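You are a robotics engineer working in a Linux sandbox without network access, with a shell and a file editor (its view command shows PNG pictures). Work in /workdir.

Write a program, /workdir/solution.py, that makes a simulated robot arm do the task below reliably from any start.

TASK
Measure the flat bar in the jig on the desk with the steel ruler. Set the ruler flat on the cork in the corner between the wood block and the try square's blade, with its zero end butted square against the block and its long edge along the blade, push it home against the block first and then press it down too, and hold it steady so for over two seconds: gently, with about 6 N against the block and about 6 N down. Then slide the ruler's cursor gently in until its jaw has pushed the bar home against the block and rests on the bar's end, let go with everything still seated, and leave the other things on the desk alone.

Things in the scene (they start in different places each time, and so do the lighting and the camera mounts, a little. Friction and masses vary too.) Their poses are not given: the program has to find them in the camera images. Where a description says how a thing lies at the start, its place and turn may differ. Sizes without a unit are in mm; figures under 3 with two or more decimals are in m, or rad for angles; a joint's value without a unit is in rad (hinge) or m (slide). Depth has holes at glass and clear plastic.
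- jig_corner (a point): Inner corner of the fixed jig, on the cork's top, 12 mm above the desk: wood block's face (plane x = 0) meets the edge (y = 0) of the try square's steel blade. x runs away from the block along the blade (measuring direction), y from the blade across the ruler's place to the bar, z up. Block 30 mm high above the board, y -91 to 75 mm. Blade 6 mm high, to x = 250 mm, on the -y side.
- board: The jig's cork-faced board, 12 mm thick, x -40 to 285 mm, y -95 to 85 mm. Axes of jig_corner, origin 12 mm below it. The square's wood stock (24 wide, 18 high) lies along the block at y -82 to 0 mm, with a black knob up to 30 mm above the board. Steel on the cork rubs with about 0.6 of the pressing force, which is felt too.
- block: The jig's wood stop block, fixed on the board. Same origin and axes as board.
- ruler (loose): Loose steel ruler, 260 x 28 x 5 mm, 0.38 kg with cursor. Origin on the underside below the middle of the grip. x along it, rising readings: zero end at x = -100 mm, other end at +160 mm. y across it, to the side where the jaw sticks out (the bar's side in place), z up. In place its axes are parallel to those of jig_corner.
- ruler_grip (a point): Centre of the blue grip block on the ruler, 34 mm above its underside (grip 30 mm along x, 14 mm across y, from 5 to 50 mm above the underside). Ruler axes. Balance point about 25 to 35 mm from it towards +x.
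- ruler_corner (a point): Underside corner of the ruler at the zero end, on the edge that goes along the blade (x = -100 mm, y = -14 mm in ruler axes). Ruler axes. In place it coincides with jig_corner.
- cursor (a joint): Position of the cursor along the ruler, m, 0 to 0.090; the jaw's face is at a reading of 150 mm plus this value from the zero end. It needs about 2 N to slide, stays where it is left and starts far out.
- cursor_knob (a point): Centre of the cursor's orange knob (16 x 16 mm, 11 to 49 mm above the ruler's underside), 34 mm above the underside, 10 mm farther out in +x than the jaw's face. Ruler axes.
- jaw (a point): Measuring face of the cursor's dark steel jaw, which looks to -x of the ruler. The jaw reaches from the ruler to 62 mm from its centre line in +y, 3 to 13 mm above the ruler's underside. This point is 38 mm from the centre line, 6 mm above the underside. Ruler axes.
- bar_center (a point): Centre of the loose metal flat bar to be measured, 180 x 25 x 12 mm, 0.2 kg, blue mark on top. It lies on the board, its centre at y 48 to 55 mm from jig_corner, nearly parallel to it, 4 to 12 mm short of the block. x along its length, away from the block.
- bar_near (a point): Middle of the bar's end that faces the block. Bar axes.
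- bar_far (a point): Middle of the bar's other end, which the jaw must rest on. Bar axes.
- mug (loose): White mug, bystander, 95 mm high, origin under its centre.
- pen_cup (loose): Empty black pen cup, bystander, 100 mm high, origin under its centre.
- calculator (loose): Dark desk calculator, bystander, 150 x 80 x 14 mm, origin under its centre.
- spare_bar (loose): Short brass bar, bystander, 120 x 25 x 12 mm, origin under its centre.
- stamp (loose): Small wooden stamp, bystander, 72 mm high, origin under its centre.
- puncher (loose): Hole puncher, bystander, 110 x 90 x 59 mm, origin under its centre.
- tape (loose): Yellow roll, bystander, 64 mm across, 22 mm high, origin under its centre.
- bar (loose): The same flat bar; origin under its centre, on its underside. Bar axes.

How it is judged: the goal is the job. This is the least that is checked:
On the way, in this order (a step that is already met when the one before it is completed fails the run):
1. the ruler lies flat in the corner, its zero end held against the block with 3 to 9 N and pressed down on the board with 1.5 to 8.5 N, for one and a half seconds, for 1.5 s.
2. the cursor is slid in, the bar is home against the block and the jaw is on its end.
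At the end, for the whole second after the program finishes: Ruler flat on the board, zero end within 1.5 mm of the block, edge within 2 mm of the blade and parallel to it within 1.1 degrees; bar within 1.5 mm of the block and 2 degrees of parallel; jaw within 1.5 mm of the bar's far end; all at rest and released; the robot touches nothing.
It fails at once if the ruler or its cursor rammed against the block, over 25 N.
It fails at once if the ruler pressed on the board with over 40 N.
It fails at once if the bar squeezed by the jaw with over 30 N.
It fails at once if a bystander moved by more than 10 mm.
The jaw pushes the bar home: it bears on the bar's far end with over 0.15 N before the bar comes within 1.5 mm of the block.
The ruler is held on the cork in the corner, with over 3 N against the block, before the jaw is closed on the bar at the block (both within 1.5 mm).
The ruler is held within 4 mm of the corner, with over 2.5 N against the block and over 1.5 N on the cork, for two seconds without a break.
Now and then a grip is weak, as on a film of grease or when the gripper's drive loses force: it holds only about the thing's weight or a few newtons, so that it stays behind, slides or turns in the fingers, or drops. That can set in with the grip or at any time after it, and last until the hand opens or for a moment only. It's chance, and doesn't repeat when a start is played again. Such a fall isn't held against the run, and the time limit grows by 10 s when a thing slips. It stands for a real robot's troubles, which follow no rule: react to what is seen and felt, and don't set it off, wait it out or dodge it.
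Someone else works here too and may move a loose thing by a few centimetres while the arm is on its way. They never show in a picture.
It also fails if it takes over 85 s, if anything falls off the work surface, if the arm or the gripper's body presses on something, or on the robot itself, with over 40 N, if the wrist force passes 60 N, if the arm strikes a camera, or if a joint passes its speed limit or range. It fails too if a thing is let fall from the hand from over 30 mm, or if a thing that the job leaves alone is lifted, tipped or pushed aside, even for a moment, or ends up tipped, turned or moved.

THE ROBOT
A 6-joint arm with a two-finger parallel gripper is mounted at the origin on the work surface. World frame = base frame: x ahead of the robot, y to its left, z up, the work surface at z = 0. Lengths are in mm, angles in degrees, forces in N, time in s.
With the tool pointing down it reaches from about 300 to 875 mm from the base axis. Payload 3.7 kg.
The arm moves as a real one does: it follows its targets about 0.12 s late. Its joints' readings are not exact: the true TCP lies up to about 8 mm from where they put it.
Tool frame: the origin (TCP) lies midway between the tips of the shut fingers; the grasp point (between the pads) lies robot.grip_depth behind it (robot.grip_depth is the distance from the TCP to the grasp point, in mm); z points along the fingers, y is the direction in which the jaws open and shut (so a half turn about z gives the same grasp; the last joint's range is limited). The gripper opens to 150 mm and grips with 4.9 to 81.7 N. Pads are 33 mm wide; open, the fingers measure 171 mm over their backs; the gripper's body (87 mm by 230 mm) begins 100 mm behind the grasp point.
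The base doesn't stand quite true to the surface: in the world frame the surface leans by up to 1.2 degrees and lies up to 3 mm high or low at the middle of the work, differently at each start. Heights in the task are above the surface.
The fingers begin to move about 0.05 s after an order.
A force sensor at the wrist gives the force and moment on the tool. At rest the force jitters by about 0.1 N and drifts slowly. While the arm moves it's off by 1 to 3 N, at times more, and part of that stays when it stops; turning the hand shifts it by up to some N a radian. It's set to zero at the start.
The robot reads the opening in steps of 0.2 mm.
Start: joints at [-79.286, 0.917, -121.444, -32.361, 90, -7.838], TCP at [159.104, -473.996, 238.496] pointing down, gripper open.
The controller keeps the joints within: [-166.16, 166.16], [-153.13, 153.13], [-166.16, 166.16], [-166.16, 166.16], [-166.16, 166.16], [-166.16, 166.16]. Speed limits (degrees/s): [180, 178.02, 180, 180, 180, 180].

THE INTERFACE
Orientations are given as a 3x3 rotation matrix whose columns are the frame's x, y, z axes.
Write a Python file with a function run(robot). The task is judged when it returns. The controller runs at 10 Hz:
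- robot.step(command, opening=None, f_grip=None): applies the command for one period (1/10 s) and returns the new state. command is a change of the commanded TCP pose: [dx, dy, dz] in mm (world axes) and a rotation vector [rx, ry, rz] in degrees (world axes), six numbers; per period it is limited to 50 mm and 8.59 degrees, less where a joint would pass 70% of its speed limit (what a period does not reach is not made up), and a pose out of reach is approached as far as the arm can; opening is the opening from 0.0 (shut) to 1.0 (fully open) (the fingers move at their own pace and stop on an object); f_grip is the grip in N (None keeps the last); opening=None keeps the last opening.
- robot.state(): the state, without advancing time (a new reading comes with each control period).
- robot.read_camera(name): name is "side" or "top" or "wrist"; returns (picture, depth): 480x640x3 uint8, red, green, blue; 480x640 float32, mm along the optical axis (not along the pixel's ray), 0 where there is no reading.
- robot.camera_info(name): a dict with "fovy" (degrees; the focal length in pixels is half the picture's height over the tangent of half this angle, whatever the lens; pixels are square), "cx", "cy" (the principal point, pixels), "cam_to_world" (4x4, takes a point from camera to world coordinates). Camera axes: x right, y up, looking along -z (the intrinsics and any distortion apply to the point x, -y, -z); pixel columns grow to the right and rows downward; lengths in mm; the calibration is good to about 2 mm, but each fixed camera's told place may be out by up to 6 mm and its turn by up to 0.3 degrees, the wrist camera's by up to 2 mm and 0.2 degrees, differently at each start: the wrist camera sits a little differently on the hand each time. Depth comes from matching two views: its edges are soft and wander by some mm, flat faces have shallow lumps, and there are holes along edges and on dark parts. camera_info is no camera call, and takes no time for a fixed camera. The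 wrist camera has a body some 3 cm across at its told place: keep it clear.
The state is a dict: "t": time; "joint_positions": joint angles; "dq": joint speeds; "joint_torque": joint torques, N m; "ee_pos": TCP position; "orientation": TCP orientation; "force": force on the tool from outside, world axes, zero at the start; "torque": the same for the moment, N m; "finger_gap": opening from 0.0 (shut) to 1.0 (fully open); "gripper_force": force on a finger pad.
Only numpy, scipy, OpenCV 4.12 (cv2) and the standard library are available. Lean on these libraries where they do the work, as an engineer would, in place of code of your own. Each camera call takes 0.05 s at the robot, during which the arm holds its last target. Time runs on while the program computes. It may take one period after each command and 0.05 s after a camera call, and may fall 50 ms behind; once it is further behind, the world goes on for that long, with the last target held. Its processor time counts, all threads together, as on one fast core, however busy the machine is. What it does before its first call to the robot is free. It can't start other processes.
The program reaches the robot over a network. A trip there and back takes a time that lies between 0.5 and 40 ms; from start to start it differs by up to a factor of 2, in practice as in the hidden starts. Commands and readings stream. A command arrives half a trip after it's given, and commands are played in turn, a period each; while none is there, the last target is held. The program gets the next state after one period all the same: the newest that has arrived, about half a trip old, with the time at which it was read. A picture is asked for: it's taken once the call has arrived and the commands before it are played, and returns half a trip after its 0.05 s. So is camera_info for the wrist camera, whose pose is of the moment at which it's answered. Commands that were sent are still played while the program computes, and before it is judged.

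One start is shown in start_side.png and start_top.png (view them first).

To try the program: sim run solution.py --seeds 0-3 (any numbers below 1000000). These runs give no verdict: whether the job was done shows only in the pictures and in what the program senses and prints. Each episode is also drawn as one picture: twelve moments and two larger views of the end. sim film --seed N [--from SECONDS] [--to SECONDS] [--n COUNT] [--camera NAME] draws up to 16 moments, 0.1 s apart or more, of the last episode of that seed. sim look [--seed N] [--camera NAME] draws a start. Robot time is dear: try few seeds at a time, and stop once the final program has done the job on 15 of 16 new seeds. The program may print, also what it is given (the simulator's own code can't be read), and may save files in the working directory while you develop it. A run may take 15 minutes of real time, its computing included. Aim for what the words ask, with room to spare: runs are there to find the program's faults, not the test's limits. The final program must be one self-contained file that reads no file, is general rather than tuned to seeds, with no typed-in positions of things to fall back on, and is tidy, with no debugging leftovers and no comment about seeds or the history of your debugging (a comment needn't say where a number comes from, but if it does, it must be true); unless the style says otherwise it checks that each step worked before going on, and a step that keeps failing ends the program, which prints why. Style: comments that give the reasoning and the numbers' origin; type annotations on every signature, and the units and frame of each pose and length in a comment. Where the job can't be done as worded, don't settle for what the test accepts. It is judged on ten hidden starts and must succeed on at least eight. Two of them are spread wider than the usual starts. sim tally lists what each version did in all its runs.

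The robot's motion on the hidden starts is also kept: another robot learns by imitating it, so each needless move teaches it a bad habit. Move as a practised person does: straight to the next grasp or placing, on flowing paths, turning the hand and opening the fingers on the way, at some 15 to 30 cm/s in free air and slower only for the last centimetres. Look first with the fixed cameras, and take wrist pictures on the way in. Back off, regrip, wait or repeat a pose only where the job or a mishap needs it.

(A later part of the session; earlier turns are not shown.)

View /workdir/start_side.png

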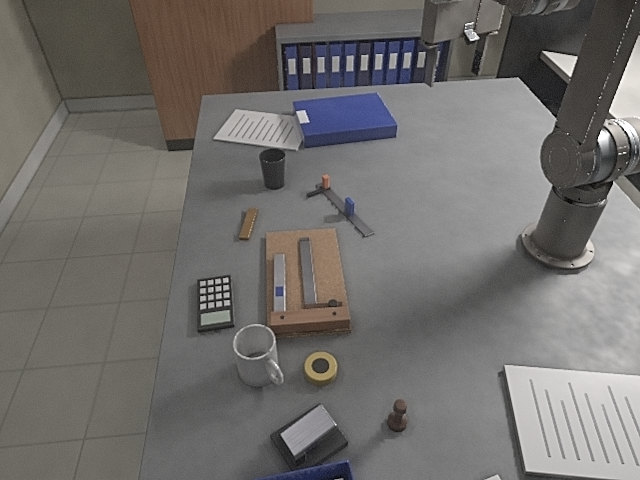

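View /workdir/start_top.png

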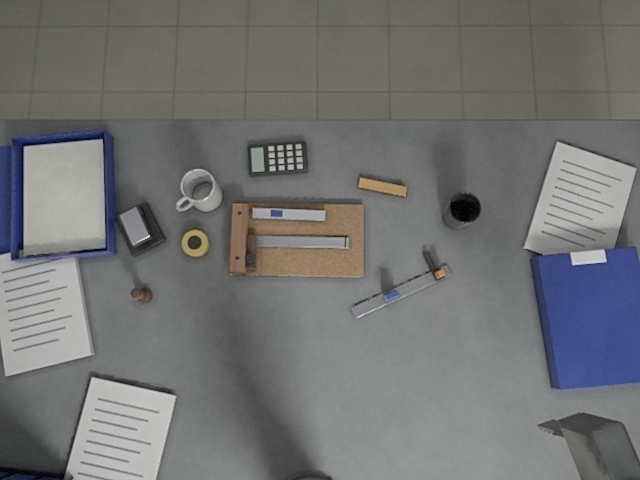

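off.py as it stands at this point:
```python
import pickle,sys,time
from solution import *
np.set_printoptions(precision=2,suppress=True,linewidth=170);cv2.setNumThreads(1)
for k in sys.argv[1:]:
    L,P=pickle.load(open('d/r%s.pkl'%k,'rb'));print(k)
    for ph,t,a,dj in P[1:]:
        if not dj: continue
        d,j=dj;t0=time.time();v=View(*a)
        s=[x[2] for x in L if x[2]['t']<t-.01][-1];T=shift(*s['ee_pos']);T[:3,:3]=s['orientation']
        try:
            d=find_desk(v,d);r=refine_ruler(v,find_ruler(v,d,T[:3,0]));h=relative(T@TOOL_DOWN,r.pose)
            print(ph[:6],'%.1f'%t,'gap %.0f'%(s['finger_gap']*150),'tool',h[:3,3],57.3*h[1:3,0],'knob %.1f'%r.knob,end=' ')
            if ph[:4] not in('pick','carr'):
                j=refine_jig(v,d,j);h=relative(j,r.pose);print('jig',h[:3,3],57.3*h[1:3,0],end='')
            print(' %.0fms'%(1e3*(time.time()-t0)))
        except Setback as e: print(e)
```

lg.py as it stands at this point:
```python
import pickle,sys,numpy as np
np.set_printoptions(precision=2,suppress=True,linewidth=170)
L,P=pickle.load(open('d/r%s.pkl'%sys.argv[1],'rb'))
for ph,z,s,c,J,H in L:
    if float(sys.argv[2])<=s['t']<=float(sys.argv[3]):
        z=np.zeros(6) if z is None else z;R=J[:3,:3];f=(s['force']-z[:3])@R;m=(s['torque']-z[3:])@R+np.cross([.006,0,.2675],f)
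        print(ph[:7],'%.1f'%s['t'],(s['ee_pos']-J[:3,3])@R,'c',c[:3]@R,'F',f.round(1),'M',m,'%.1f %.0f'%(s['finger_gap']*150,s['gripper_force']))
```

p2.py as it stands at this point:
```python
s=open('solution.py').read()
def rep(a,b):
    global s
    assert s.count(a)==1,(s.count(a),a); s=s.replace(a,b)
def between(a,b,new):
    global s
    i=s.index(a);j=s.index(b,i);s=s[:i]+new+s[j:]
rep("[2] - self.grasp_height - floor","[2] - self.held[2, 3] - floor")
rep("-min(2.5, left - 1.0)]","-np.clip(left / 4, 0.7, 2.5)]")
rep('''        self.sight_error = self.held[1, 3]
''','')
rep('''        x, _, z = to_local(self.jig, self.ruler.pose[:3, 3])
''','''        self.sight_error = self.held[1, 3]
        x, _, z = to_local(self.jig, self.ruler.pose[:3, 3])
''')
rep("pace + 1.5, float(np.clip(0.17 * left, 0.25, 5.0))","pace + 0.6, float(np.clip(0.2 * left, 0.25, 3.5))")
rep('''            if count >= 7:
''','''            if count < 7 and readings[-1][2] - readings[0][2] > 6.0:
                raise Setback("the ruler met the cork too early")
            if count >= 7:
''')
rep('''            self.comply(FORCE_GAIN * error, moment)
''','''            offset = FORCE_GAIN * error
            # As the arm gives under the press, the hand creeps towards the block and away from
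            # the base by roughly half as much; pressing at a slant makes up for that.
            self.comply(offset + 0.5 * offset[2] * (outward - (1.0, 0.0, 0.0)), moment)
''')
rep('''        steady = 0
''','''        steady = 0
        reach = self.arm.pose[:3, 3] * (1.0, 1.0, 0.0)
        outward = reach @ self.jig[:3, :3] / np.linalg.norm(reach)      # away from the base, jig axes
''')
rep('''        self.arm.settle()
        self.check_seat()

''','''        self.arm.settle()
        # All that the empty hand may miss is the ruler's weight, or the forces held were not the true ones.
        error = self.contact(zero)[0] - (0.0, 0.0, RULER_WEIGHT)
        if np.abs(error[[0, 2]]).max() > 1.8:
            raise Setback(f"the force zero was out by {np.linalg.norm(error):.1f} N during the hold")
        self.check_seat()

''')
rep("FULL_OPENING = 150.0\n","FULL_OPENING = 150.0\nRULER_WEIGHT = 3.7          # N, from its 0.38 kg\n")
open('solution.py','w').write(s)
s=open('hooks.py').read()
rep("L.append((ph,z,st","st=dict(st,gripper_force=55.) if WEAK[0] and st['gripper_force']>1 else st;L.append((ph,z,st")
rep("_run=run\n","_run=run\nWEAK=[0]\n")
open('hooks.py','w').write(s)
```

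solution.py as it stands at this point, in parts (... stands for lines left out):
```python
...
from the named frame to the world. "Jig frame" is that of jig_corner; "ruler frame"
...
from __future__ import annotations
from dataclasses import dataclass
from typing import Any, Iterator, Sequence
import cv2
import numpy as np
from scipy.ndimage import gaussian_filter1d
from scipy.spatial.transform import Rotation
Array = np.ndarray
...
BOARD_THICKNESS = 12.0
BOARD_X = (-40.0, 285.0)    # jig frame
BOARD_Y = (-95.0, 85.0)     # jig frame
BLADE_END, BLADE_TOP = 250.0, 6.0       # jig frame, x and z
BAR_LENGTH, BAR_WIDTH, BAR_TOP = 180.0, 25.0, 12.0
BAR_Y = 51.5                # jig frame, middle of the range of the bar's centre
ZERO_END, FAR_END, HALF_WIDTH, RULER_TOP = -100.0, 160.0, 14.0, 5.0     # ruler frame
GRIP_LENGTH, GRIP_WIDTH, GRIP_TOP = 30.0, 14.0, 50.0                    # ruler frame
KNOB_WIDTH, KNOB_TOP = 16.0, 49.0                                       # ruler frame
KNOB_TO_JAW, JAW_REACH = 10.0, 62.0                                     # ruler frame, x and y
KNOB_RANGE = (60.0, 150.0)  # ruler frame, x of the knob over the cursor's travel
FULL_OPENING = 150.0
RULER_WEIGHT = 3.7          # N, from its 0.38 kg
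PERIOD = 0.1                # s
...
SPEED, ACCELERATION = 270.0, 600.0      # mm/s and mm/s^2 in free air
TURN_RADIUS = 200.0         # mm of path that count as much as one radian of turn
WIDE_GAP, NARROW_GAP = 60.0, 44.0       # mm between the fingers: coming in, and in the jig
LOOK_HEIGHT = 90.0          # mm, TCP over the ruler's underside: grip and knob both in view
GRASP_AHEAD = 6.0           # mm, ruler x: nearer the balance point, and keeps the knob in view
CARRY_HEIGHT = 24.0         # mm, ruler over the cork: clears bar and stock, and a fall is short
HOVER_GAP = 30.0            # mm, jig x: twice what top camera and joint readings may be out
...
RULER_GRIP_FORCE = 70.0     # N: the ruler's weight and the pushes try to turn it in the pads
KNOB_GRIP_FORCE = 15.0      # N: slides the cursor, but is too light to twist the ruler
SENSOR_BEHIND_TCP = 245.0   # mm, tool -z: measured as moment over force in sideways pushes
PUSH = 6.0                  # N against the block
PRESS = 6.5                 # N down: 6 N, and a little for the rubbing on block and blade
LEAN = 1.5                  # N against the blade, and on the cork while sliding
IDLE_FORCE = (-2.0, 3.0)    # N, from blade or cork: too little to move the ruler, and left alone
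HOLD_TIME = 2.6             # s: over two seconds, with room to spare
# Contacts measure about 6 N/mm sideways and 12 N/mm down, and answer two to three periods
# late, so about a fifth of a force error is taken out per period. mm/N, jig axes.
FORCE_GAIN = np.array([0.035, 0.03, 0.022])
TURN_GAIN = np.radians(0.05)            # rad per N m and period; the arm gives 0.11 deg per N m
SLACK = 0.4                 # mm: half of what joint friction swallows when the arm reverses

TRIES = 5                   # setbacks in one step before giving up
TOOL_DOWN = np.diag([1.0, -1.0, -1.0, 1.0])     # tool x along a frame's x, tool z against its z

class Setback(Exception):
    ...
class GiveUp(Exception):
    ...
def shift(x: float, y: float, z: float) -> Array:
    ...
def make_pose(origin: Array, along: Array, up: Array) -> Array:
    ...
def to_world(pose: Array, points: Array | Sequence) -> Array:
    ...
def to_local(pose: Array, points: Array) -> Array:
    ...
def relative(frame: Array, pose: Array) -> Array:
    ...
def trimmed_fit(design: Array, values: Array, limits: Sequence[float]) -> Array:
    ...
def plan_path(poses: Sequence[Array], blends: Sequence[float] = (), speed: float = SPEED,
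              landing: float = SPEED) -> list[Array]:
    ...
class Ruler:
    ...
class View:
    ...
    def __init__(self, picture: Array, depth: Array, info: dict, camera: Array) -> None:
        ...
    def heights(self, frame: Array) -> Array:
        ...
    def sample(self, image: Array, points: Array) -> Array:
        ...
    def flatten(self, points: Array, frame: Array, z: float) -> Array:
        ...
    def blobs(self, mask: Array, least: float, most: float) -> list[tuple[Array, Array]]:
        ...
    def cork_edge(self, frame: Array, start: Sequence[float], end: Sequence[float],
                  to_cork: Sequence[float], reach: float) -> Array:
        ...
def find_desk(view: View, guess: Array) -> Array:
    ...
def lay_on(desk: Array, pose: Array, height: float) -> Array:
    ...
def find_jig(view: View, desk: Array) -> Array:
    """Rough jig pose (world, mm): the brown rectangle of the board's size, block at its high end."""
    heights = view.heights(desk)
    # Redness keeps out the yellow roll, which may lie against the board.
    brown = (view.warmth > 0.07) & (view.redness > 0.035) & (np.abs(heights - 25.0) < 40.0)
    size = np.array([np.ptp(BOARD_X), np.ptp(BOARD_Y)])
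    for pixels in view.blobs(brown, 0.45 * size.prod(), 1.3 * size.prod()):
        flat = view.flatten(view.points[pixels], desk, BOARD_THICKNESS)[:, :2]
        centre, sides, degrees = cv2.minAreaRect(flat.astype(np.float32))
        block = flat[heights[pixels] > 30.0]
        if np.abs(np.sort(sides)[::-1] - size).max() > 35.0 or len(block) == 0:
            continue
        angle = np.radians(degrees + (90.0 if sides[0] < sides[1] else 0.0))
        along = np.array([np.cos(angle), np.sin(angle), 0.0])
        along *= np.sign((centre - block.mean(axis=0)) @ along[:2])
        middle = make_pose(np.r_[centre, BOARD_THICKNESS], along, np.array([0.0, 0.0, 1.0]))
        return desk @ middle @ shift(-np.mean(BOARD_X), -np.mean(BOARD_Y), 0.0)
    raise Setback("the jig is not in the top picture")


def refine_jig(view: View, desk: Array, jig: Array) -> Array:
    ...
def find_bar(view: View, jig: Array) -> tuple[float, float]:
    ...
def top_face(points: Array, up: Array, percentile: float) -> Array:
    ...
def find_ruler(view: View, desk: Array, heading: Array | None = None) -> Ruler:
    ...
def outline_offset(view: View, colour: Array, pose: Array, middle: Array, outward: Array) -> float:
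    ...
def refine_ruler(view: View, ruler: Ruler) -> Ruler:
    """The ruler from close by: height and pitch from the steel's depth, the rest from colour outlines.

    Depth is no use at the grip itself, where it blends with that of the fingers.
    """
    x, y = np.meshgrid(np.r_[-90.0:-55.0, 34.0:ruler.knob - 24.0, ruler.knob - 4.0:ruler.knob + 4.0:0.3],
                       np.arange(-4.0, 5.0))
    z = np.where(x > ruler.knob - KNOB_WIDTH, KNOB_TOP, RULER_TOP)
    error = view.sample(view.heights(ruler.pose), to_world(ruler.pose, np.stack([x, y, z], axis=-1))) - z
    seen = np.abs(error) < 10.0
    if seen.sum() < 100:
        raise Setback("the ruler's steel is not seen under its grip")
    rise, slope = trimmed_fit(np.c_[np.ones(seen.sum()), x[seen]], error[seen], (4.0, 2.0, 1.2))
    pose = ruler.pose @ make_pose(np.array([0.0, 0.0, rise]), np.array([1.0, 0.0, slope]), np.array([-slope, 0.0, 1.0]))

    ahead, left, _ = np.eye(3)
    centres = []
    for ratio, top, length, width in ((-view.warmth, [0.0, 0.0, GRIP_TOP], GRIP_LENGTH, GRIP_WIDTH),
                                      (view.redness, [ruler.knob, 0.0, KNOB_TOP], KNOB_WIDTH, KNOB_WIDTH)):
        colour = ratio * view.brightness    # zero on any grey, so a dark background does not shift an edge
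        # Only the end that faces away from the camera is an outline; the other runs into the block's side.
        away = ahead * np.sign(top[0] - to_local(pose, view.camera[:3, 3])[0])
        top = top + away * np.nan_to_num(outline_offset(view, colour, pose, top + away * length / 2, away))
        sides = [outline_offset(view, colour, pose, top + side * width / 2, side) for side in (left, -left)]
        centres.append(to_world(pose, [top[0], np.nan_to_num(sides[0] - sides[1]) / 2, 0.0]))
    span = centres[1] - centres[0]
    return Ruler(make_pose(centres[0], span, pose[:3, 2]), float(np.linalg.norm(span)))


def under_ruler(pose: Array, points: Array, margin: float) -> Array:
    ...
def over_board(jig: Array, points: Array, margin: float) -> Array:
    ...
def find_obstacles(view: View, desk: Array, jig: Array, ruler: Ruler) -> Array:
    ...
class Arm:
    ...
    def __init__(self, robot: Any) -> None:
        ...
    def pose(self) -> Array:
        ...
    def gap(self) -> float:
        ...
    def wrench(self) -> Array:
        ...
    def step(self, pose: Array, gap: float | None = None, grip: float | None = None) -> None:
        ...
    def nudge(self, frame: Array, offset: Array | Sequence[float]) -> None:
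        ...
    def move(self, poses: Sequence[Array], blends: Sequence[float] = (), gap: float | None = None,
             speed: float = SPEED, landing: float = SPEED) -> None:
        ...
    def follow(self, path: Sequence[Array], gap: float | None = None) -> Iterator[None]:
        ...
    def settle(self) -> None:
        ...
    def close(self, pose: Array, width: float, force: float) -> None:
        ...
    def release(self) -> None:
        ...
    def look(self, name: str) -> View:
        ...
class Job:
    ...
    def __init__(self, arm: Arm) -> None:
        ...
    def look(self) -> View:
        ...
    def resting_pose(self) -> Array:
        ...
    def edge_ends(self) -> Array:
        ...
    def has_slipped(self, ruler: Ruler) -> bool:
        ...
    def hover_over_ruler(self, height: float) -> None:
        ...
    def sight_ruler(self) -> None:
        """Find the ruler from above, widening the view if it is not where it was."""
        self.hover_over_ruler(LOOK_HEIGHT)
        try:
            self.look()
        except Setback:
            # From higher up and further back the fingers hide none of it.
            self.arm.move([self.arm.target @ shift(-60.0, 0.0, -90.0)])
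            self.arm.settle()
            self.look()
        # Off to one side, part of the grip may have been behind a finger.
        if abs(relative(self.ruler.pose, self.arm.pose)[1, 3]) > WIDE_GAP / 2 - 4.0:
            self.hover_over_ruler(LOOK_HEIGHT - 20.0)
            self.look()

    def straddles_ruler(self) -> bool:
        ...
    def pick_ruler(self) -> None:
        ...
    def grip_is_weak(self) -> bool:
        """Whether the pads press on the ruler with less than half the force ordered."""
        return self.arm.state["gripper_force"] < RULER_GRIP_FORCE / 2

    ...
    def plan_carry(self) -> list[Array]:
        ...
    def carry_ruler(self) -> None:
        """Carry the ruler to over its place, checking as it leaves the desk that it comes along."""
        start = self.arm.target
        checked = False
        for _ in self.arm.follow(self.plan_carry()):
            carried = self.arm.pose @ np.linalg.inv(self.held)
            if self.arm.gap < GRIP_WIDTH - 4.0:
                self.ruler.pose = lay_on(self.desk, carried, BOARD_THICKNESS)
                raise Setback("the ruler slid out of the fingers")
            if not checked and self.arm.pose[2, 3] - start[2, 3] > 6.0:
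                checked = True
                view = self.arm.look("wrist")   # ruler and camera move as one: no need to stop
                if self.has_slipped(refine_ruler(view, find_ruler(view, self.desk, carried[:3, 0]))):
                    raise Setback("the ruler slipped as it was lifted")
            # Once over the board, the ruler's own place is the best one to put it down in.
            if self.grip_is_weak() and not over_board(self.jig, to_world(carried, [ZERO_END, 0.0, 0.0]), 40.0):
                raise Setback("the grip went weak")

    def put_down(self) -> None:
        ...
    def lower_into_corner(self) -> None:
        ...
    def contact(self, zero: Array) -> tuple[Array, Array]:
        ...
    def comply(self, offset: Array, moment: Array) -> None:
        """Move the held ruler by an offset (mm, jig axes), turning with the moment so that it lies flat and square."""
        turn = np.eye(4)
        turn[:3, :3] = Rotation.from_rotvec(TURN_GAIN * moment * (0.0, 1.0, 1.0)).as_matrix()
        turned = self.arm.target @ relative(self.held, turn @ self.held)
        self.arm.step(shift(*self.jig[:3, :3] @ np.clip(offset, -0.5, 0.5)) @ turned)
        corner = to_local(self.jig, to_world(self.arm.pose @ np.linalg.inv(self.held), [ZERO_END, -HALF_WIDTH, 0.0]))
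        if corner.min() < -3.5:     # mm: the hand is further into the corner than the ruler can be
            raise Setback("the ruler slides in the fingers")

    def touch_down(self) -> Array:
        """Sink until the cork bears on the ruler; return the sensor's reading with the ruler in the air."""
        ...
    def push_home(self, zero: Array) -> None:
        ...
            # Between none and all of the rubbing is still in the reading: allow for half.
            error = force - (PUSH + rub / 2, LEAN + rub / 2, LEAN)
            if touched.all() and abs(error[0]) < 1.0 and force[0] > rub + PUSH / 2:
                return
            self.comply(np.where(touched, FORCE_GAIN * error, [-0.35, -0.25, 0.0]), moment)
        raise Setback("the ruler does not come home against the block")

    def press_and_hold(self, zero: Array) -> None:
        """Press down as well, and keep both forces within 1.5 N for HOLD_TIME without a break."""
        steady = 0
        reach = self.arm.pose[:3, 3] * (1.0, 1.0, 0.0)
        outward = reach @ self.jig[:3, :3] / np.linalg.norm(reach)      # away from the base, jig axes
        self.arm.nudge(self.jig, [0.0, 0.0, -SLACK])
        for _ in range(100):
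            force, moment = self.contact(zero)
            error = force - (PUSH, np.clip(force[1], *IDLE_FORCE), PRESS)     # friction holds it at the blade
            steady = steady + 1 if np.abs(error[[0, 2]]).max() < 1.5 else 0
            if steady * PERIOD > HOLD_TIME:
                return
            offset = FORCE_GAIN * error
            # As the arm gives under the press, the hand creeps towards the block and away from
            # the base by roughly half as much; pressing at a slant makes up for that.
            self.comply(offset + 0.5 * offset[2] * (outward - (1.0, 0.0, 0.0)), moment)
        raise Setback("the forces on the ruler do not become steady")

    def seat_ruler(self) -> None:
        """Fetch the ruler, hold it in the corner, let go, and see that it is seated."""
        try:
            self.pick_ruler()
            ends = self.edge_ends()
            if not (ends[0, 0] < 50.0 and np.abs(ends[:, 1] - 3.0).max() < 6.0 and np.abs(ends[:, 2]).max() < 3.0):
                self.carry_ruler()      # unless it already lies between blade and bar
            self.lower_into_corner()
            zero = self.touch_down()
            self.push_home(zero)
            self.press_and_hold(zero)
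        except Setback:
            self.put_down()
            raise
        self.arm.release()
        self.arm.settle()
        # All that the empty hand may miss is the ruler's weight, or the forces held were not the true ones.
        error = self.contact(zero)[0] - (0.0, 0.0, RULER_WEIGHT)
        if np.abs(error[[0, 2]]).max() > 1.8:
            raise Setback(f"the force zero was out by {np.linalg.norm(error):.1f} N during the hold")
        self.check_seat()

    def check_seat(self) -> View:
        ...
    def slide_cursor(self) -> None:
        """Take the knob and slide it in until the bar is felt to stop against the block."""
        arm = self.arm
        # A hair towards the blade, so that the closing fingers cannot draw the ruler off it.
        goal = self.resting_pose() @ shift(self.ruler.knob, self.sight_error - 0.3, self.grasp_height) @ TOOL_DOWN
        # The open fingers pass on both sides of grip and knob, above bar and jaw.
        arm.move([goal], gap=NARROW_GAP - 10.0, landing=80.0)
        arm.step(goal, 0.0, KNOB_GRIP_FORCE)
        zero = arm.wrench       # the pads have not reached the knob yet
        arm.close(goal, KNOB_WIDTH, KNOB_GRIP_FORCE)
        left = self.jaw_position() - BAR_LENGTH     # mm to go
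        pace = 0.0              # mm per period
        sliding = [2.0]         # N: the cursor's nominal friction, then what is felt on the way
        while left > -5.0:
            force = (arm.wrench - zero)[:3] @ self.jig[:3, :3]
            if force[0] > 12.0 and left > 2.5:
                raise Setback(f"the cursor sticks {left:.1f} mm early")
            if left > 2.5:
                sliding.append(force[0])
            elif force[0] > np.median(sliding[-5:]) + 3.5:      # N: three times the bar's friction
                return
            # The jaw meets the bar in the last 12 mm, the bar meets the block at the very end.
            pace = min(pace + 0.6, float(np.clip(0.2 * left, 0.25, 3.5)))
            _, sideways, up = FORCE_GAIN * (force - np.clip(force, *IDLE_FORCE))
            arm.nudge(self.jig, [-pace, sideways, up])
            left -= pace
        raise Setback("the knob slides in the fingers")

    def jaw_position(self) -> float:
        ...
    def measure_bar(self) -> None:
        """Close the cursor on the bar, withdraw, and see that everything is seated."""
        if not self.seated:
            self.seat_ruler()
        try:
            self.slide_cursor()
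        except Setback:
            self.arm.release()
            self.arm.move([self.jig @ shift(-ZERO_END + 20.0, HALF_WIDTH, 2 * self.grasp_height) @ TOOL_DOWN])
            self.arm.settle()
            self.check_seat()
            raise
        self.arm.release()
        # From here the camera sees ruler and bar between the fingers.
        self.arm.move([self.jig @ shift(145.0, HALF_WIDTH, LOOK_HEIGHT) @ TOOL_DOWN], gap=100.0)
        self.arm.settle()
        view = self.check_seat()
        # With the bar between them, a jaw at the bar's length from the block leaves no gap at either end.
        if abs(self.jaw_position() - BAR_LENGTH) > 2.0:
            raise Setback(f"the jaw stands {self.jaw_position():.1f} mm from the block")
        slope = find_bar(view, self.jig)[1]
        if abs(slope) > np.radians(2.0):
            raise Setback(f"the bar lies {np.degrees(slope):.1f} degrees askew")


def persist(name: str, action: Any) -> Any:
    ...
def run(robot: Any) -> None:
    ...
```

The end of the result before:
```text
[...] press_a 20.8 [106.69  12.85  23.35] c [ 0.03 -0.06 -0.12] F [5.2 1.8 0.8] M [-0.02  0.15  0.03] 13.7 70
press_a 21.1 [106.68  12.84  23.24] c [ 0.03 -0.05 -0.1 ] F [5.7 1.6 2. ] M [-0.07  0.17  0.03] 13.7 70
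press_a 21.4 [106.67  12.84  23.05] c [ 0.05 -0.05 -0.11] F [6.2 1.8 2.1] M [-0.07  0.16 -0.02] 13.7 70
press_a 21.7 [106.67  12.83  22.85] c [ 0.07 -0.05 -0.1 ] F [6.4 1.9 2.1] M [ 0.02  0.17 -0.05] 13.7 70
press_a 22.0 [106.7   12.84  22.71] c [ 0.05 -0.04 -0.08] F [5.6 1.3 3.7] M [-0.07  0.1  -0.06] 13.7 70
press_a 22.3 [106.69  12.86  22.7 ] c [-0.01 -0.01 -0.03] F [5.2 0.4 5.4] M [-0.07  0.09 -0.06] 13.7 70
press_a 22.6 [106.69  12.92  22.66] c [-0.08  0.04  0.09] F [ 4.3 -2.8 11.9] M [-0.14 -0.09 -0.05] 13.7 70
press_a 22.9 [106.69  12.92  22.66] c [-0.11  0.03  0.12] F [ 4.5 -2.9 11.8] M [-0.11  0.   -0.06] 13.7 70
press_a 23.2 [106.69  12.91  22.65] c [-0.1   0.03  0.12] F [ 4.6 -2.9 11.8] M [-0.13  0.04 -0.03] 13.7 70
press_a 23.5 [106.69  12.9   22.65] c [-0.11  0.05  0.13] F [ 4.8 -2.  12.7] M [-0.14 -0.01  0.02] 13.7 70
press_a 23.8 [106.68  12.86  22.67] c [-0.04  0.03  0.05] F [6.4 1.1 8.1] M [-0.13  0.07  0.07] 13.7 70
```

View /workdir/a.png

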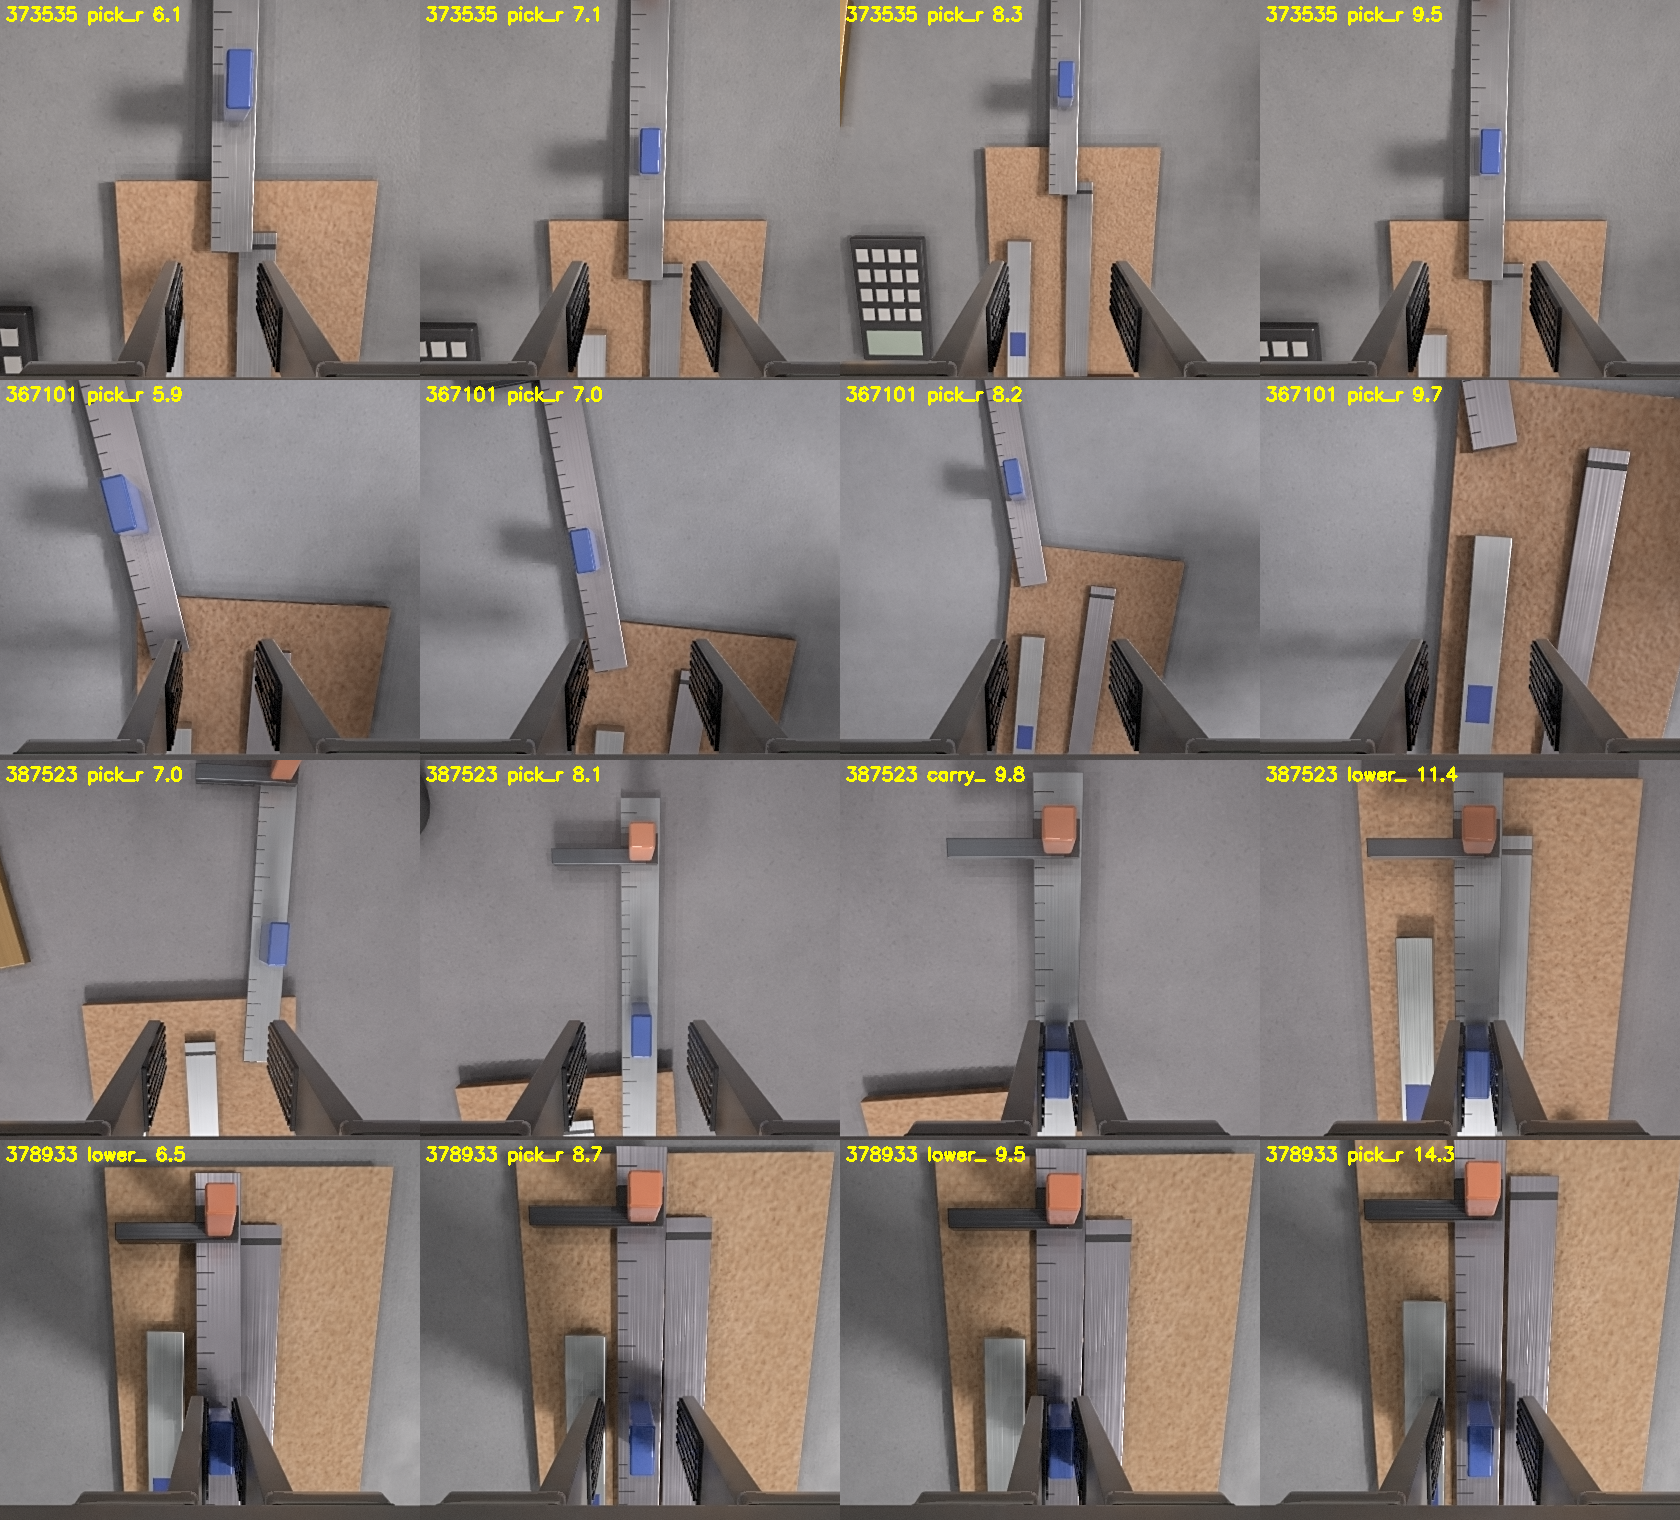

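```bash
cd /workdir; cat p1.py - > p2.py <<'E'
rep('''    seen = np.abs(error) < 10.0
    if seen.sum() < 100:
        raise Setback("the ruler's steel is not seen under its grip")
    rise, slope = trimmed_fit(np.c_[np.ones(seen.sum()), x[seen]], error[seen], (4.0, 2.0, 1.2))
''','''    seen = np.abs(error) < 10.0
    rise, slope = trimmed_fit(np.c_[np.ones(seen.sum()), x[seen]], error[seen], (4.0, 2.0, 1.2))
    if np.mean(np.abs(error - rise - slope * x)[x > 0] < 2.5) < 0.5:
        raise Setback("the ruler's steel is not seen between grip and knob")
''')
rep('''            # From higher up and further back the fingers hide none of it.
            self.arm.move([self.arm.target @ shift(-60.0, 0.0, -90.0)])''','''            # From 150 mm higher the picture takes in a ruler that is 100 mm off in any direction.
            self.arm.move([self.arm.target @ shift(30.0, 0.0, -150.0)], gap=FULL_OPENING)''')
rep('''        # Off to one side, part of the grip may have been behind a finger.
        if abs(relative(self.ruler.pose, self.arm.pose)[1, 3]) > WIDE_GAP / 2 - 4.0:''','''        # Look again if it was seen from afar, or so far to one side that a finger may have hidden part of the grip.
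        _, aside, above = relative(self.ruler.pose, self.arm.pose)[:3, 3]
        if abs(aside) > WIDE_GAP / 2 - 4.0 or above > 2 * LOOK_HEIGHT:''')
rep('''        checked = False
''','''        checked = False
        trail = [start @ np.linalg.inv(self.held)] * 3      # world poses of the ruler
''')
rep('''            if self.arm.gap < GRIP_WIDTH - 4.0:
                self.ruler.pose = lay_on(self.desk, carried, BOARD_THICKNESS)
''','''            trail.append(carried)
            if self.arm.gap < GRIP_WIDTH - 4.0:
                # It began to fall some periods before the fingers shut.
                self.ruler.pose = lay_on(self.desk, trail[-4], BOARD_THICKNESS)
''')
rep('''with less than half the force ordered."""
        return self.arm.state["gripper_force"] < RULER_GRIP_FORCE / 2''','''with clearly less than the force ordered, or have lost it."""
        return self.arm.state["gripper_force"] < 0.85 * RULER_GRIP_FORCE or self.arm.gap < GRIP_WIDTH - 4.0''')
rep('''            raise Setback("the ruler slides in the fingers")
''','''            raise Setback("the ruler slides in the fingers")
        if self.grip_is_weak():
            raise Setback("the grip went weak")
''')
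rep('''        steady = 0
''','''        steady = 0
        heading = -1.0          # the way along jig z in which the joints' slack is taken up
''')
rep('''            offset = FORCE_GAIN * error
''','''            offset = FORCE_GAIN * error
            if error[2] * heading < -2.0:
                heading = -heading
                offset[2] += heading * SLACK
''')
rep("0.03, 0.022]","0.03, 0.02]")
rep("+ 3.5:      # N: three times the bar's friction","+ 5.0:      # N: enough to swing the bar square")
open('solution.py','w').write(s)
s=open('hooks.py').read()
rep("gripper_force=55.","gripper_force=70.")
open('hooks.py','w').write(s)
E
python3 p2.py; python3 - <<'E'
import pickle,glob,numpy as np
for f in glob.glob('d/r*.pkl'):
    L,P=pickle.load(open(f,'rb'))
    g=[x[2]['gripper_force'] for x in L if x[0] in('push_home','press_and_hold')]
    if g: print(f,round(min(g),1),round(max(g),1),end='; ')
E
python3 off.py 373535 367101 | cut -c1-100 | sort | uniq -c
(cat solution.py; echo "PLAN={385525:('carry_ruler',16,'drop'),387523:('carry_ruler',20,'drop'),373535:('carry_ruler',11,'drop'),367101:('carry_ruler',12,'drop'),384048:('slide_cursor',20,'drop'),378933:('slide_cursor',17,'weak')}"; cat inj.py hooks.py) > dev.py; sim run dev.py --seeds 0-5 | grep -v -e drawn -e push_home -e free
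```

```text
d/r406733.pkl 70.0 70.0; d/r423158.pkl 70.0 70.0; d/r378933.pkl 63.0 70.0; d/r394901.pkl 70.0 70.0; d/r369702.pkl 70.0 70.0; d/r354208.pkl 55.0 70.0; d/r421679.pkl 70.0 70.0; d/r385525.pkl 70.0 70.0; d/r364746.pkl 70.0 70.0; d/r384048.pkl 70.0 70.0; d/r387523.pkl 69.6 69.6;       1 367101
      1 373535
      1 carry_ 4.4 gap 14 tool [ -6.32   1.42 -22.16] [-0.13 -0.05] knob 126.2  13ms
      1 carry_ 4.6 gap 14 tool [ -6.57   1.34 -22.16] [ 0.07 -0.13] knob 136.8  10ms
      1 pick_r 2.7 gap 60 tool [ -2.6   14.13 -91.08] [0.58 0.07] knob 126.1  16ms
      1 pick_r 2.9 gap 60 tool [-25.58  -3.82 -88.07] [ 0.   -0.05] knob 135.5  14ms
     23 the ruler is not seen standing upright
      2 the ruler's steel is not seen between grip and knob
seed 0: ran (27.52 s)
  peaks (forces smoothed over 0.04 s; joint_speed as a share of its limit): {'wrist_N': 9.62, 'joint_speed': 0.29}
  printed:
    key 385525
     look t2.9 [ 4.29 -1.44  8.7 ] yaw 1.1 knob 139.0 z -0.0 pitch -0.02
     inhand t4.6 [-0.16 -1.21  0.04] yaw,pitch [0.09 0.09]
     inhand t6.3 [-18.86  -0.76  23.01] yaw,pitch [1.13 0.11]
    seating the ruler: the ruler slipped on the way
     look t6.8 [ 0.14 -0.06 -0.03] yaw 0.0 knob 139.7 z 11.9 pitch 0.08
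     inhand t8.0 [-0.17 -0.44  0.  ] yaw,pitch [0.05 0.02]
     survey t16.7 [  1.2    0.06   0.01 261.2    0.18   0.01] end 259.88 jaw 231.4 bar [52.86  0.83]
     survey t23.2 [  1.09   0.03  -0.03 261.09  -0.26  -0.03] end 260.15 jaw 180.6 bar [55.3   0.07]
    Done: the jaw rests on the bar, 181 mm from the block.
      press_and_hold 37 max [9.35 0.85 7.4 ] last [ 5.7  -2.01  5.34] [ 6.67 -0.97  7.4 ] corner [0.75 0.35 0.14] pitch -0.08
      slide_cursor 39 max [7.87 1.37 2.45] min [-0.78 -0.45 -2.69]
seed 1: ran (30.58 s)
  peaks (forces smoothed over 0.04 s; joint_speed as a share of its limit): {'wrist_N': 8.82, 'joint_speed': 0.23}
  printed:
    key 387523
     look t2.3 [ 6.81  8.22 11.41] yaw 1.3 knob 122.4 z -0.1 pitch -0.03
     inhand t4.0 [-0.27 -3.23  0.02] yaw,pitch [0.28 0.25]
    seating the ruler: the ruler slid out of the fingers
     look t8.0 [-0.88 19.64  2.07] yaw -2.0 knob 122.9 z 12.9 pitch 0.09
     inhand t9.8 [-0.75 -3.15  1.26] yaw,pitch [-0.14  0.33]
     inhand t10.8 [-0.72 -3.    1.25] yaw,pitch [-0.23  0.33]
     survey t19.5 [  1.61  -0.03  -0.04 261.61   0.14  -0.04] end 259.66 jaw 213.8 bar [58.2   0.67]
     survey t26.1 [  1.47   0.25  -0.36 261.47  -0.26  -0.36] end 260.1 jaw 180.4 bar [59.88  0.2 ]
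    Done: the jaw rests on the bar, 180 mm from the block.
      press_and_hold 38 max [6.96 3.38 7.03] last [ 5.35 -2.84  5.21] [ 6.96 -1.36  7.03] corner [ 1.23  0.1  -0.56] pitch 0.15
      slide_cursor 41 max [7.69 1.95 4.83] min [-1.09 -2.03 -3.36]
seed 2: ran (31.47 s)
  peaks (forces smoothed over 0.04 s; joint_speed as a share of its limit): {'wrist_N': 8.71, 'joint_speed': 0.28}; upsets: ['ruler was moved 19 mm at 1.8 s']
  printed:
    key 373535
     look t2.6 [ 3.52 14.4   0.02] yaw 0.6 knob 126.1 z -0.2 pitch 0.04
     inhand t4.3 [ 0.19 -1.48  0.25] yaw,pitch [0.15 0.07]
    seating the ruler: the ruler slid out of the fingers
     look t7.5 [ 3.96 -0.76 -0.26] yaw -0.6 knob 125.9 z 11.3 pitch -4.18
     inhand t9.1 [-0.1  -1.68  0.33] yaw,pitch [ 0.1  -0.08]
     inhand t10.5 [-0.23 -1.58  0.44] yaw,pitch [ 0.16 -0.11]
     survey t20.6 [  1.25  -0.18  -0.22 261.25  -0.39  -0.22] end 259.89 jaw 217.2 bar [55.44 -1.55]
     survey t27.1 [  1.49  -0.53  -0.29 261.49  -0.3   -0.29] end 260.07 jaw 180.8 bar [53.8  -1.04]
    Done: the jaw rests on the bar, 181 mm from the block.
      press_and_hold 45 max [8.27 1.93 7.15] last [ 5.49 -1.11  5.05] [6.32 0.49 7.15] corner [ 0.9   0.16 -0.06] pitch -0.13
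      slide_cursor 40 max [7.49 0.7  1.13] min [-0.95 -2.02 -1.91]
seed 3: ran (30.0 s)
  peaks (forces smoothed over 0.04 s; joint_speed as a share of its limit): {'wrist_N': 9.09, 'joint_speed': 0.31}; upsets: ['ruler was moved 25 mm at 1.4 s']
  printed:
    key 367101
     look t2.8 [-19.89  -3.3    3.03] yaw 0.1 knob 135.5 z -0.2 pitch -0.03
     inhand t4.5 [-0.02 -0.93  0.24] yaw,pitch [0.01 0.15]
    seating the ruler: the ruler slid out of the fingers
     look t7.6 [ 2.4  -5.22  0.34] yaw 3.6 knob 135.5 z 12.1 pitch -4.42
     inhand t9.2 [-0.37 -1.61  0.49] yaw,pitch [-0.03  0.19]
     inhand t10.5 [-0.36 -1.48  0.62] yaw,pitch [-0.01  0.12]
     survey t19.3 [  1.67  -0.1   -0.16 261.67  -0.42  -0.16] end 259.96 jaw 228.3 bar [49.93  1.36]
     survey t25.6 [  1.96  -0.02  -0.31 261.96  -0.42  -0.31] end 260.11 jaw 181.0 bar [52.26  0.67]
    Done: the jaw rests on the bar, 181 mm from the block.
      press_and_hold 38 max [7.36 2.39 6.69] last [ 5.51 -0.85  5.61] [ 6.95 -0.24  6.69] corner [ 1.22 -0.36 -0.32] pitch -0.05
      slide_cursor 38 max [7.4 0.3 1.8] min [-0.66 -2.07 -3.22]
seed 4: ran (31.35 s)
  peaks (forces smoothed over 0.04 s; joint_speed as a share of its limit): {'wrist_N': 9.71, 'joint_speed': 0.25}
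  printed:
    key 384048
     look t2.6 [8.37 1.51 9.96] yaw -0.2 knob 125.3 z -0.2 pitch -0.04
     inhand t4.2 [-0.53 -0.    0.37] yaw,pitch [-0.56  0.15]
     inhand t6.0 [-0.51 -1.24  0.39] yaw,pitch [0.03 0.11]
     survey t14.7 [  2.05  -0.05  -0.25 262.05  -0.77  -0.25] end 259.82 jaw 217.2 bar [51.88 -1.03]
     survey t21.9 [  1.92  -0.04  -0.24 261.92  -0.96  -0.24] end 259.75 jaw 188.8 bar [52.14 -1.13]
    measuring the bar: the knob slides in the fingers
     survey t27.0 [  1.84  -0.54  -0.23 261.84  -0.52  -0.23] end 259.89 jaw 180.7 bar [50.72 -0.68]
    Done: the jaw rests on the bar, 181 mm from the block.
      press_and_hold 41 max [7.75 2.23 6.67] last [ 5.67 -0.4   5.51] [6.25 0.39 6.67] corner [ 1.66 -0.31 -0.4 ] pitch -0.08
      slide_cursor 75 max [8.62 3.97 6.2 ] min [-0.85 -3.08 -2.64]
seed 5: ran (26.07 s)
  peaks (forces smoothed over 0.04 s; joint_speed as a share of its limit): {'wrist_N': 8.64, 'joint_speed': 0.32}
  printed:
    key 378933
     look t2.5 [7.7  2.4  5.26] yaw 2.0 knob 126.7 z -0.1 pitch 0.01
     inhand t4.2 [-0.2  -1.03  0.06] yaw,pitch [0.06 0.1 ]
     inhand t6.4 [-0.22 -0.89 -0.02] yaw,pitch [0.04 0.13]
     survey t15.2 [  0.55  -0.78   0.09 260.55  -0.09   0.09] end 259.63 jaw 217.0 bar [53.12 -1.59]
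     survey t21.7 [  0.83  -1.43   0.11 260.83  -0.07   0.11] end 259.98 jaw 180.9 bar [51.95 -1.25]
    Done: the jaw rests on the bar, 181 mm from the block.
      press_and_hold 40 max [7.98 2.34 6.78] last [ 5.68 -1.94  5.08] [ 6.36 -1.02  6.78] corner [ 0.6  -0.8   0.12] pitch -0.05
      slide_cursor 40 max [7.37 1.76 3.03] min [-0.86 -2.3  -2.27]
6 run
```

```bash
cd /workdir; cat p1.py - > p2.py <<'E'
rep("+ 5.0:      # N: enough to swing the bar square","+ 4.0:      # N: over three times the bar's friction")
rep('raise Setback(f"the bar lies {np','raise GiveUp(f"the bar lies {np')
rep('''    size = np.array([np.ptp(BOARD_X), np.ptp(BOARD_Y)])
    for pixels in view.blobs(brown, 0.45 *''','''    # Fill in blade and bar, then cut off anything narrow and brown that touches the board.
    outlines, _ = cv2.findContours(brown.astype(np.uint8), cv2.RETR_EXTERNAL, cv2.CHAIN_APPROX_SIMPLE)
    solid = cv2.drawContours(np.zeros(brown.shape, np.uint8), outlines, -1, 1, cv2.FILLED)
    solid = cv2.morphologyEx(solid, cv2.MORPH_OPEN, cv2.getStructuringElement(cv2.MORPH_ELLIPSE, (25, 25)))
    size = np.array([np.ptp(BOARD_X), np.ptp(BOARD_Y)])
    for pixels in view.blobs((solid > 0) & (view.depth > 0), 0.45 *''')
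open('solution.py','w').write(s)
E
python3 p2.py; python3 lg.py 385525 11.6 14.2
(cat solution.py; cat <<'E'
import pickle
def run(robot):
    np.set_printoptions(precision=0,suppress=True,linewidth=170)
    a=Arm(robot)
    try:
        j=Job(a);y=lambda p:round(np.degrees(np.arctan2(p[1,0],p[0,0])))
        a.target=j.ruler.pose@j.grasp;h=max(relative(j.jig,p)[2,3] for p in j.plan_carry())-22.5
        print('R',j.jig[:2,3],y(j.jig),j.ruler.pose[:2,3],y(j.ruler.pose),round(j.ruler.knob),relative(j.jig,j.ruler.pose)[:2,3],round(h))
    except Setback as e: print('R FAIL',e)
E
) > t.py; sim run t.py --seeds 100-139 | grep -e ' R ' -e Error
```

```text
push_ho 11.6 [109.22  13.76  22.09] c [-0.35 -0.25 -0.01] F [0.3 0.1 1.2] M [ 0.06  0.01 -0.01] 13.7 70
push_ho 11.7 [108.88  13.48  22.09] c [-0.35 -0.25 -0.01] F [0.5 0.3 1.2] M [0.02 0.06 0.01] 13.7 70
push_ho 11.8 [108.53  13.23  22.09] c [-0.35 -0.25 -0.01] F [0.2 0.5 1.8] M [-0.05 -0.05  0.  ] 13.7 70
push_ho 11.9 [108.22  13.01  22.09] c [-0.35 -0.25  0.01] F [0.4 1.7 0.7] M [-0.08  0.   -0.11] 13.7 70
push_ho 12.0 [107.91  12.87  22.1 ] c [-0.35 -0.   -0.02] F [ 0.4  2.7 -0.1] M [-0.05  0.   -0.21] 13.7 70
push_ho 12.1 [107.57  12.85  22.18] c [-0.35  0.04 -0.03] F [ 0.5  3.1 -0.7] M [-0.04  0.02 -0.21] 13.7 70
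push_ho 12.2 [107.25  12.82  22.25] c [-0.35  0.05 -0.04] F [ 0.6  4.2 -0.2] M [-0.07 -0.03 -0.21] 13.7 70
push_ho 12.3 [106.92  12.82  22.31] c [-0.35  0.08 -0.03] F [ 0.4  3.9 -0.7] M [ 0.04 -0.07 -0.2 ] 13.7 70
push_ho 12.4 [106.84  12.85  22.35] c [-0.35  0.07 -0.04] F [3.1 2.  0.8] M [ 0.03  0.02 -0.17] 13.7 70
push_ho 12.5 [106.79  12.94  22.41] c [-0.11  0.01 -0.01] F [5.  1.  0.9] M [-0.05  0.02 -0.07] 13.7 70
push_ho 12.6 [106.77  12.94  22.39] c [-0.04 -0.02 -0.01] F [5.8 1.  1. ] M [-0.13  0.05 -0.06] 13.7 70
press_a 12.7 [106.76  12.94  22.39] c [-0.   0.  -0.4] F [5.9 0.7 1. ] M [-0.07  0.04 -0.03] 13.7 70
press_a 12.8 [106.82  12.89  22.16] c [ 0.07 -0.05 -0.11] F [6.8 0.9 3.5] M [ 0.    0.23 -0.06] 13.7 70
press_a 12.9 [106.84  12.97  22.09] c [ 0.07 -0.03 -0.06] F [ 7.5 -0.2  5.4] M [-0.04  0.3  -0.01] 13.7 70
press_a 13.0 [106.83  13.03  22.09] c [ 0.07 -0.01 -0.02] F [ 8.3 -0.7  5.7] M [-0.08  0.41  0.04] 13.7 70
press_a 13.1 [106.83  13.07  22.08] c [ 0.1  -0.01 -0.02] F [ 8.5 -1.2  5.7] M [-0.06  0.39  0.1 ] 13.7 70
press_a 13.2 [106.83  13.11  22.09] c [ 0.11 -0.01 -0.02] F [ 8.7 -1.2  5.9] M [-0.07  0.38  0.09] 13.7 70
press_a 13.3 [106.82  13.16  22.09] c [ 0.11 -0.01 -0.01] F [ 9.3 -1.2  5. ] M [-0.06  0.45  0.08] 13.7 70
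press_a 13.4 [106.83  13.16  22.09] c [ 0.15 -0.01 -0.03] F [ 8.1 -1.1  5.1] M [-0.03  0.36  0.05] 13.7 70
press_a 13.5 [106.83  13.16  22.08] c [ 0.1  -0.01 -0.03] F [ 7.6 -0.9  4.8] M [-0.06  0.3   0.03] 13.7 70
press_a 13.6 [106.83  13.16  22.07] c [ 0.08 -0.02 -0.03] F [ 7.2 -1.   4.9] M [-0.01  0.27  0.03] 13.7 70
press_a 13.7 [106.83  13.16  22.07] c [ 0.07 -0.01 -0.03] F [ 6.7 -0.8  5. ] M [-0.09  0.16  0.02] 13.7 70
press_a 13.8 [106.83  13.16  22.07] c [ 0.05 -0.01 -0.03] F [ 6.7 -1.2  5.3] M [0.   0.19 0.03] 13.7 70
press_a 13.9 [106.82  13.16  22.06] c [ 0.04 -0.01 -0.02] F [ 6.4 -1.1  5.7] M [-0.03  0.14 -0.01] 13.7 70
press_a 14.0 [106.83  13.16  22.06] c [ 0.03 -0.01 -0.02] F [ 6.  -1.   5.7] M [-0.07  0.06 -0.01] 13.7 70
press_a 14.1 [106.82  13.16  22.06] c [ 0.01 -0.01 -0.02] F [ 6.  -1.4  6.1] M [-0.02  0.04 -0.01] 13.7 70
press_a 14.2 [106.82  13.16  22.06] c [ 0.   -0.   -0.01] F [ 5.9 -1.1  5.9] M [-0.1   0.01  0.  ] 13.7 70
    R [567. 290.] -106 [ 422. -263.] -105 141 [572.   9.] 24
    R [590. 213.] -87 [ 449. -303.] -94 134 [ 507. -171.] 24
    R [439. 106.] -96 [ 429. -331.] -94 138 [435.  38.] 24
    R [517. 260.] -84 [ 382. -326.] -95 116 [ 568. -198.] 24
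    R [503. 198.] -89 [ 426. -296.] -86 135 [492. -89.] 24
    R [499. 263.] -90 [ 457. -303.] -89 122 [566. -45.] 24
    R [591. 204.] -91 [ 409. -286.] -124 147 [ 495. -170.] 24
    R [490. 236.] -82 [ 446. -329.] -114 127 [ 553. -124.] 24
    R [529. 216.] -75 [ 448. -275.] -109 134 [ 455. -202.] 24
    R [631. 176.] -96 [ 506. -340.] -95 141 [525. -74.] 24
    R [620. 113.] -90 [ 453. -264.] -103 114 [ 377. -166.] 24
    R [591. 152.] -85 [ 518. -290.] -73 116 [ 433. -115.] 24
    R [583. 242.] -104 [ 477. -248.] -76 126 [501.  13.] 24
    R [488. 245.] -86 [ 559. -203.] -74 130 [452.  40.] 24
    R [466. 116.] -106 [ 489. -384.] -93 120 [474. 160.] 24
    R [639. 167.] -98 [ 454. -285.] -31 145 [ 472. -124.] 24
    R [451. 273.] -75 [ 506. -337.] -114 151 [ 602. -109.] 24
    R [510. 164.] -94 [ 516. -252.] -80 122 [414.  37.] 24
    R [491. 288.] -76 [ 488. -237.] -107 115 [ 508. -133.] 24
    R [598. 155.] -102 [ 511. -262.] -73 128 [427.   3.] 24
    R [605. 230.] -85 [ 539. -257.] -91 129 [ 480. -109.] 24
    R [551. 255.] -87 [ 447. -385.] -79 147 [ 633. -141.] 24
    R [494. 159.] -100 [ 533. -325.] -102 131 [470. 123.] 24
    R [593. 119.] -80 [ 484. -353.] -111 128 [ 444. -193.] 24
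    R [607. 152.] -82 [ 518. -270.] -95 149 [ 405. -149.] 24
    R [548. 153.] -101 [ 423. -264.] -86 119 [434. -42.] 24
    R [521. 208.] -73 [ 399. -311.] -105 122 [ 462. -265.] 24
    R [593. 150.] -76 [ 474. -361.] -118 146 [ 467. -239.] 24
    R [596. 260.] -93 [ 397. -241.] -119 137 [ 510. -174.] 24
    R [469. 283.] -76 [ 495. -305.] -55 124 [ 577. -119.] 24
    R [441. 182.] -77 [ 497. -276.] -83 120 [459. -45.] 24
    R [600. 298.] -102 [ 517. -325.] -90 144 [627.  45.] 24
    R [563. 253.] -92 [ 461. -260.] -60 147 [516. -82.] 24
    R [530. 160.] -87 [ 504. -324.] -89 120 [482. -50.] 24
    R [627.  85.] -81 [ 493. -256.] -107 122 [ 315. -187.] 24
    R [430. 217.] -73 [ 529. -219.] -90 124 [445. -33.] 24
    R [583. 220.] -94 [ 532. -221.] -116 120 [443. -20.] 24
    R [472. 123.] -107 [ 536. -298.] -109 123 [383. 185.] 24
    R [574. 278.] -94 [ 524. -282.] -62 143 [562. -13.] 24
    R [613. 202.] -104 [ 438. -227.] -90 125 [458. -67.] 24
```

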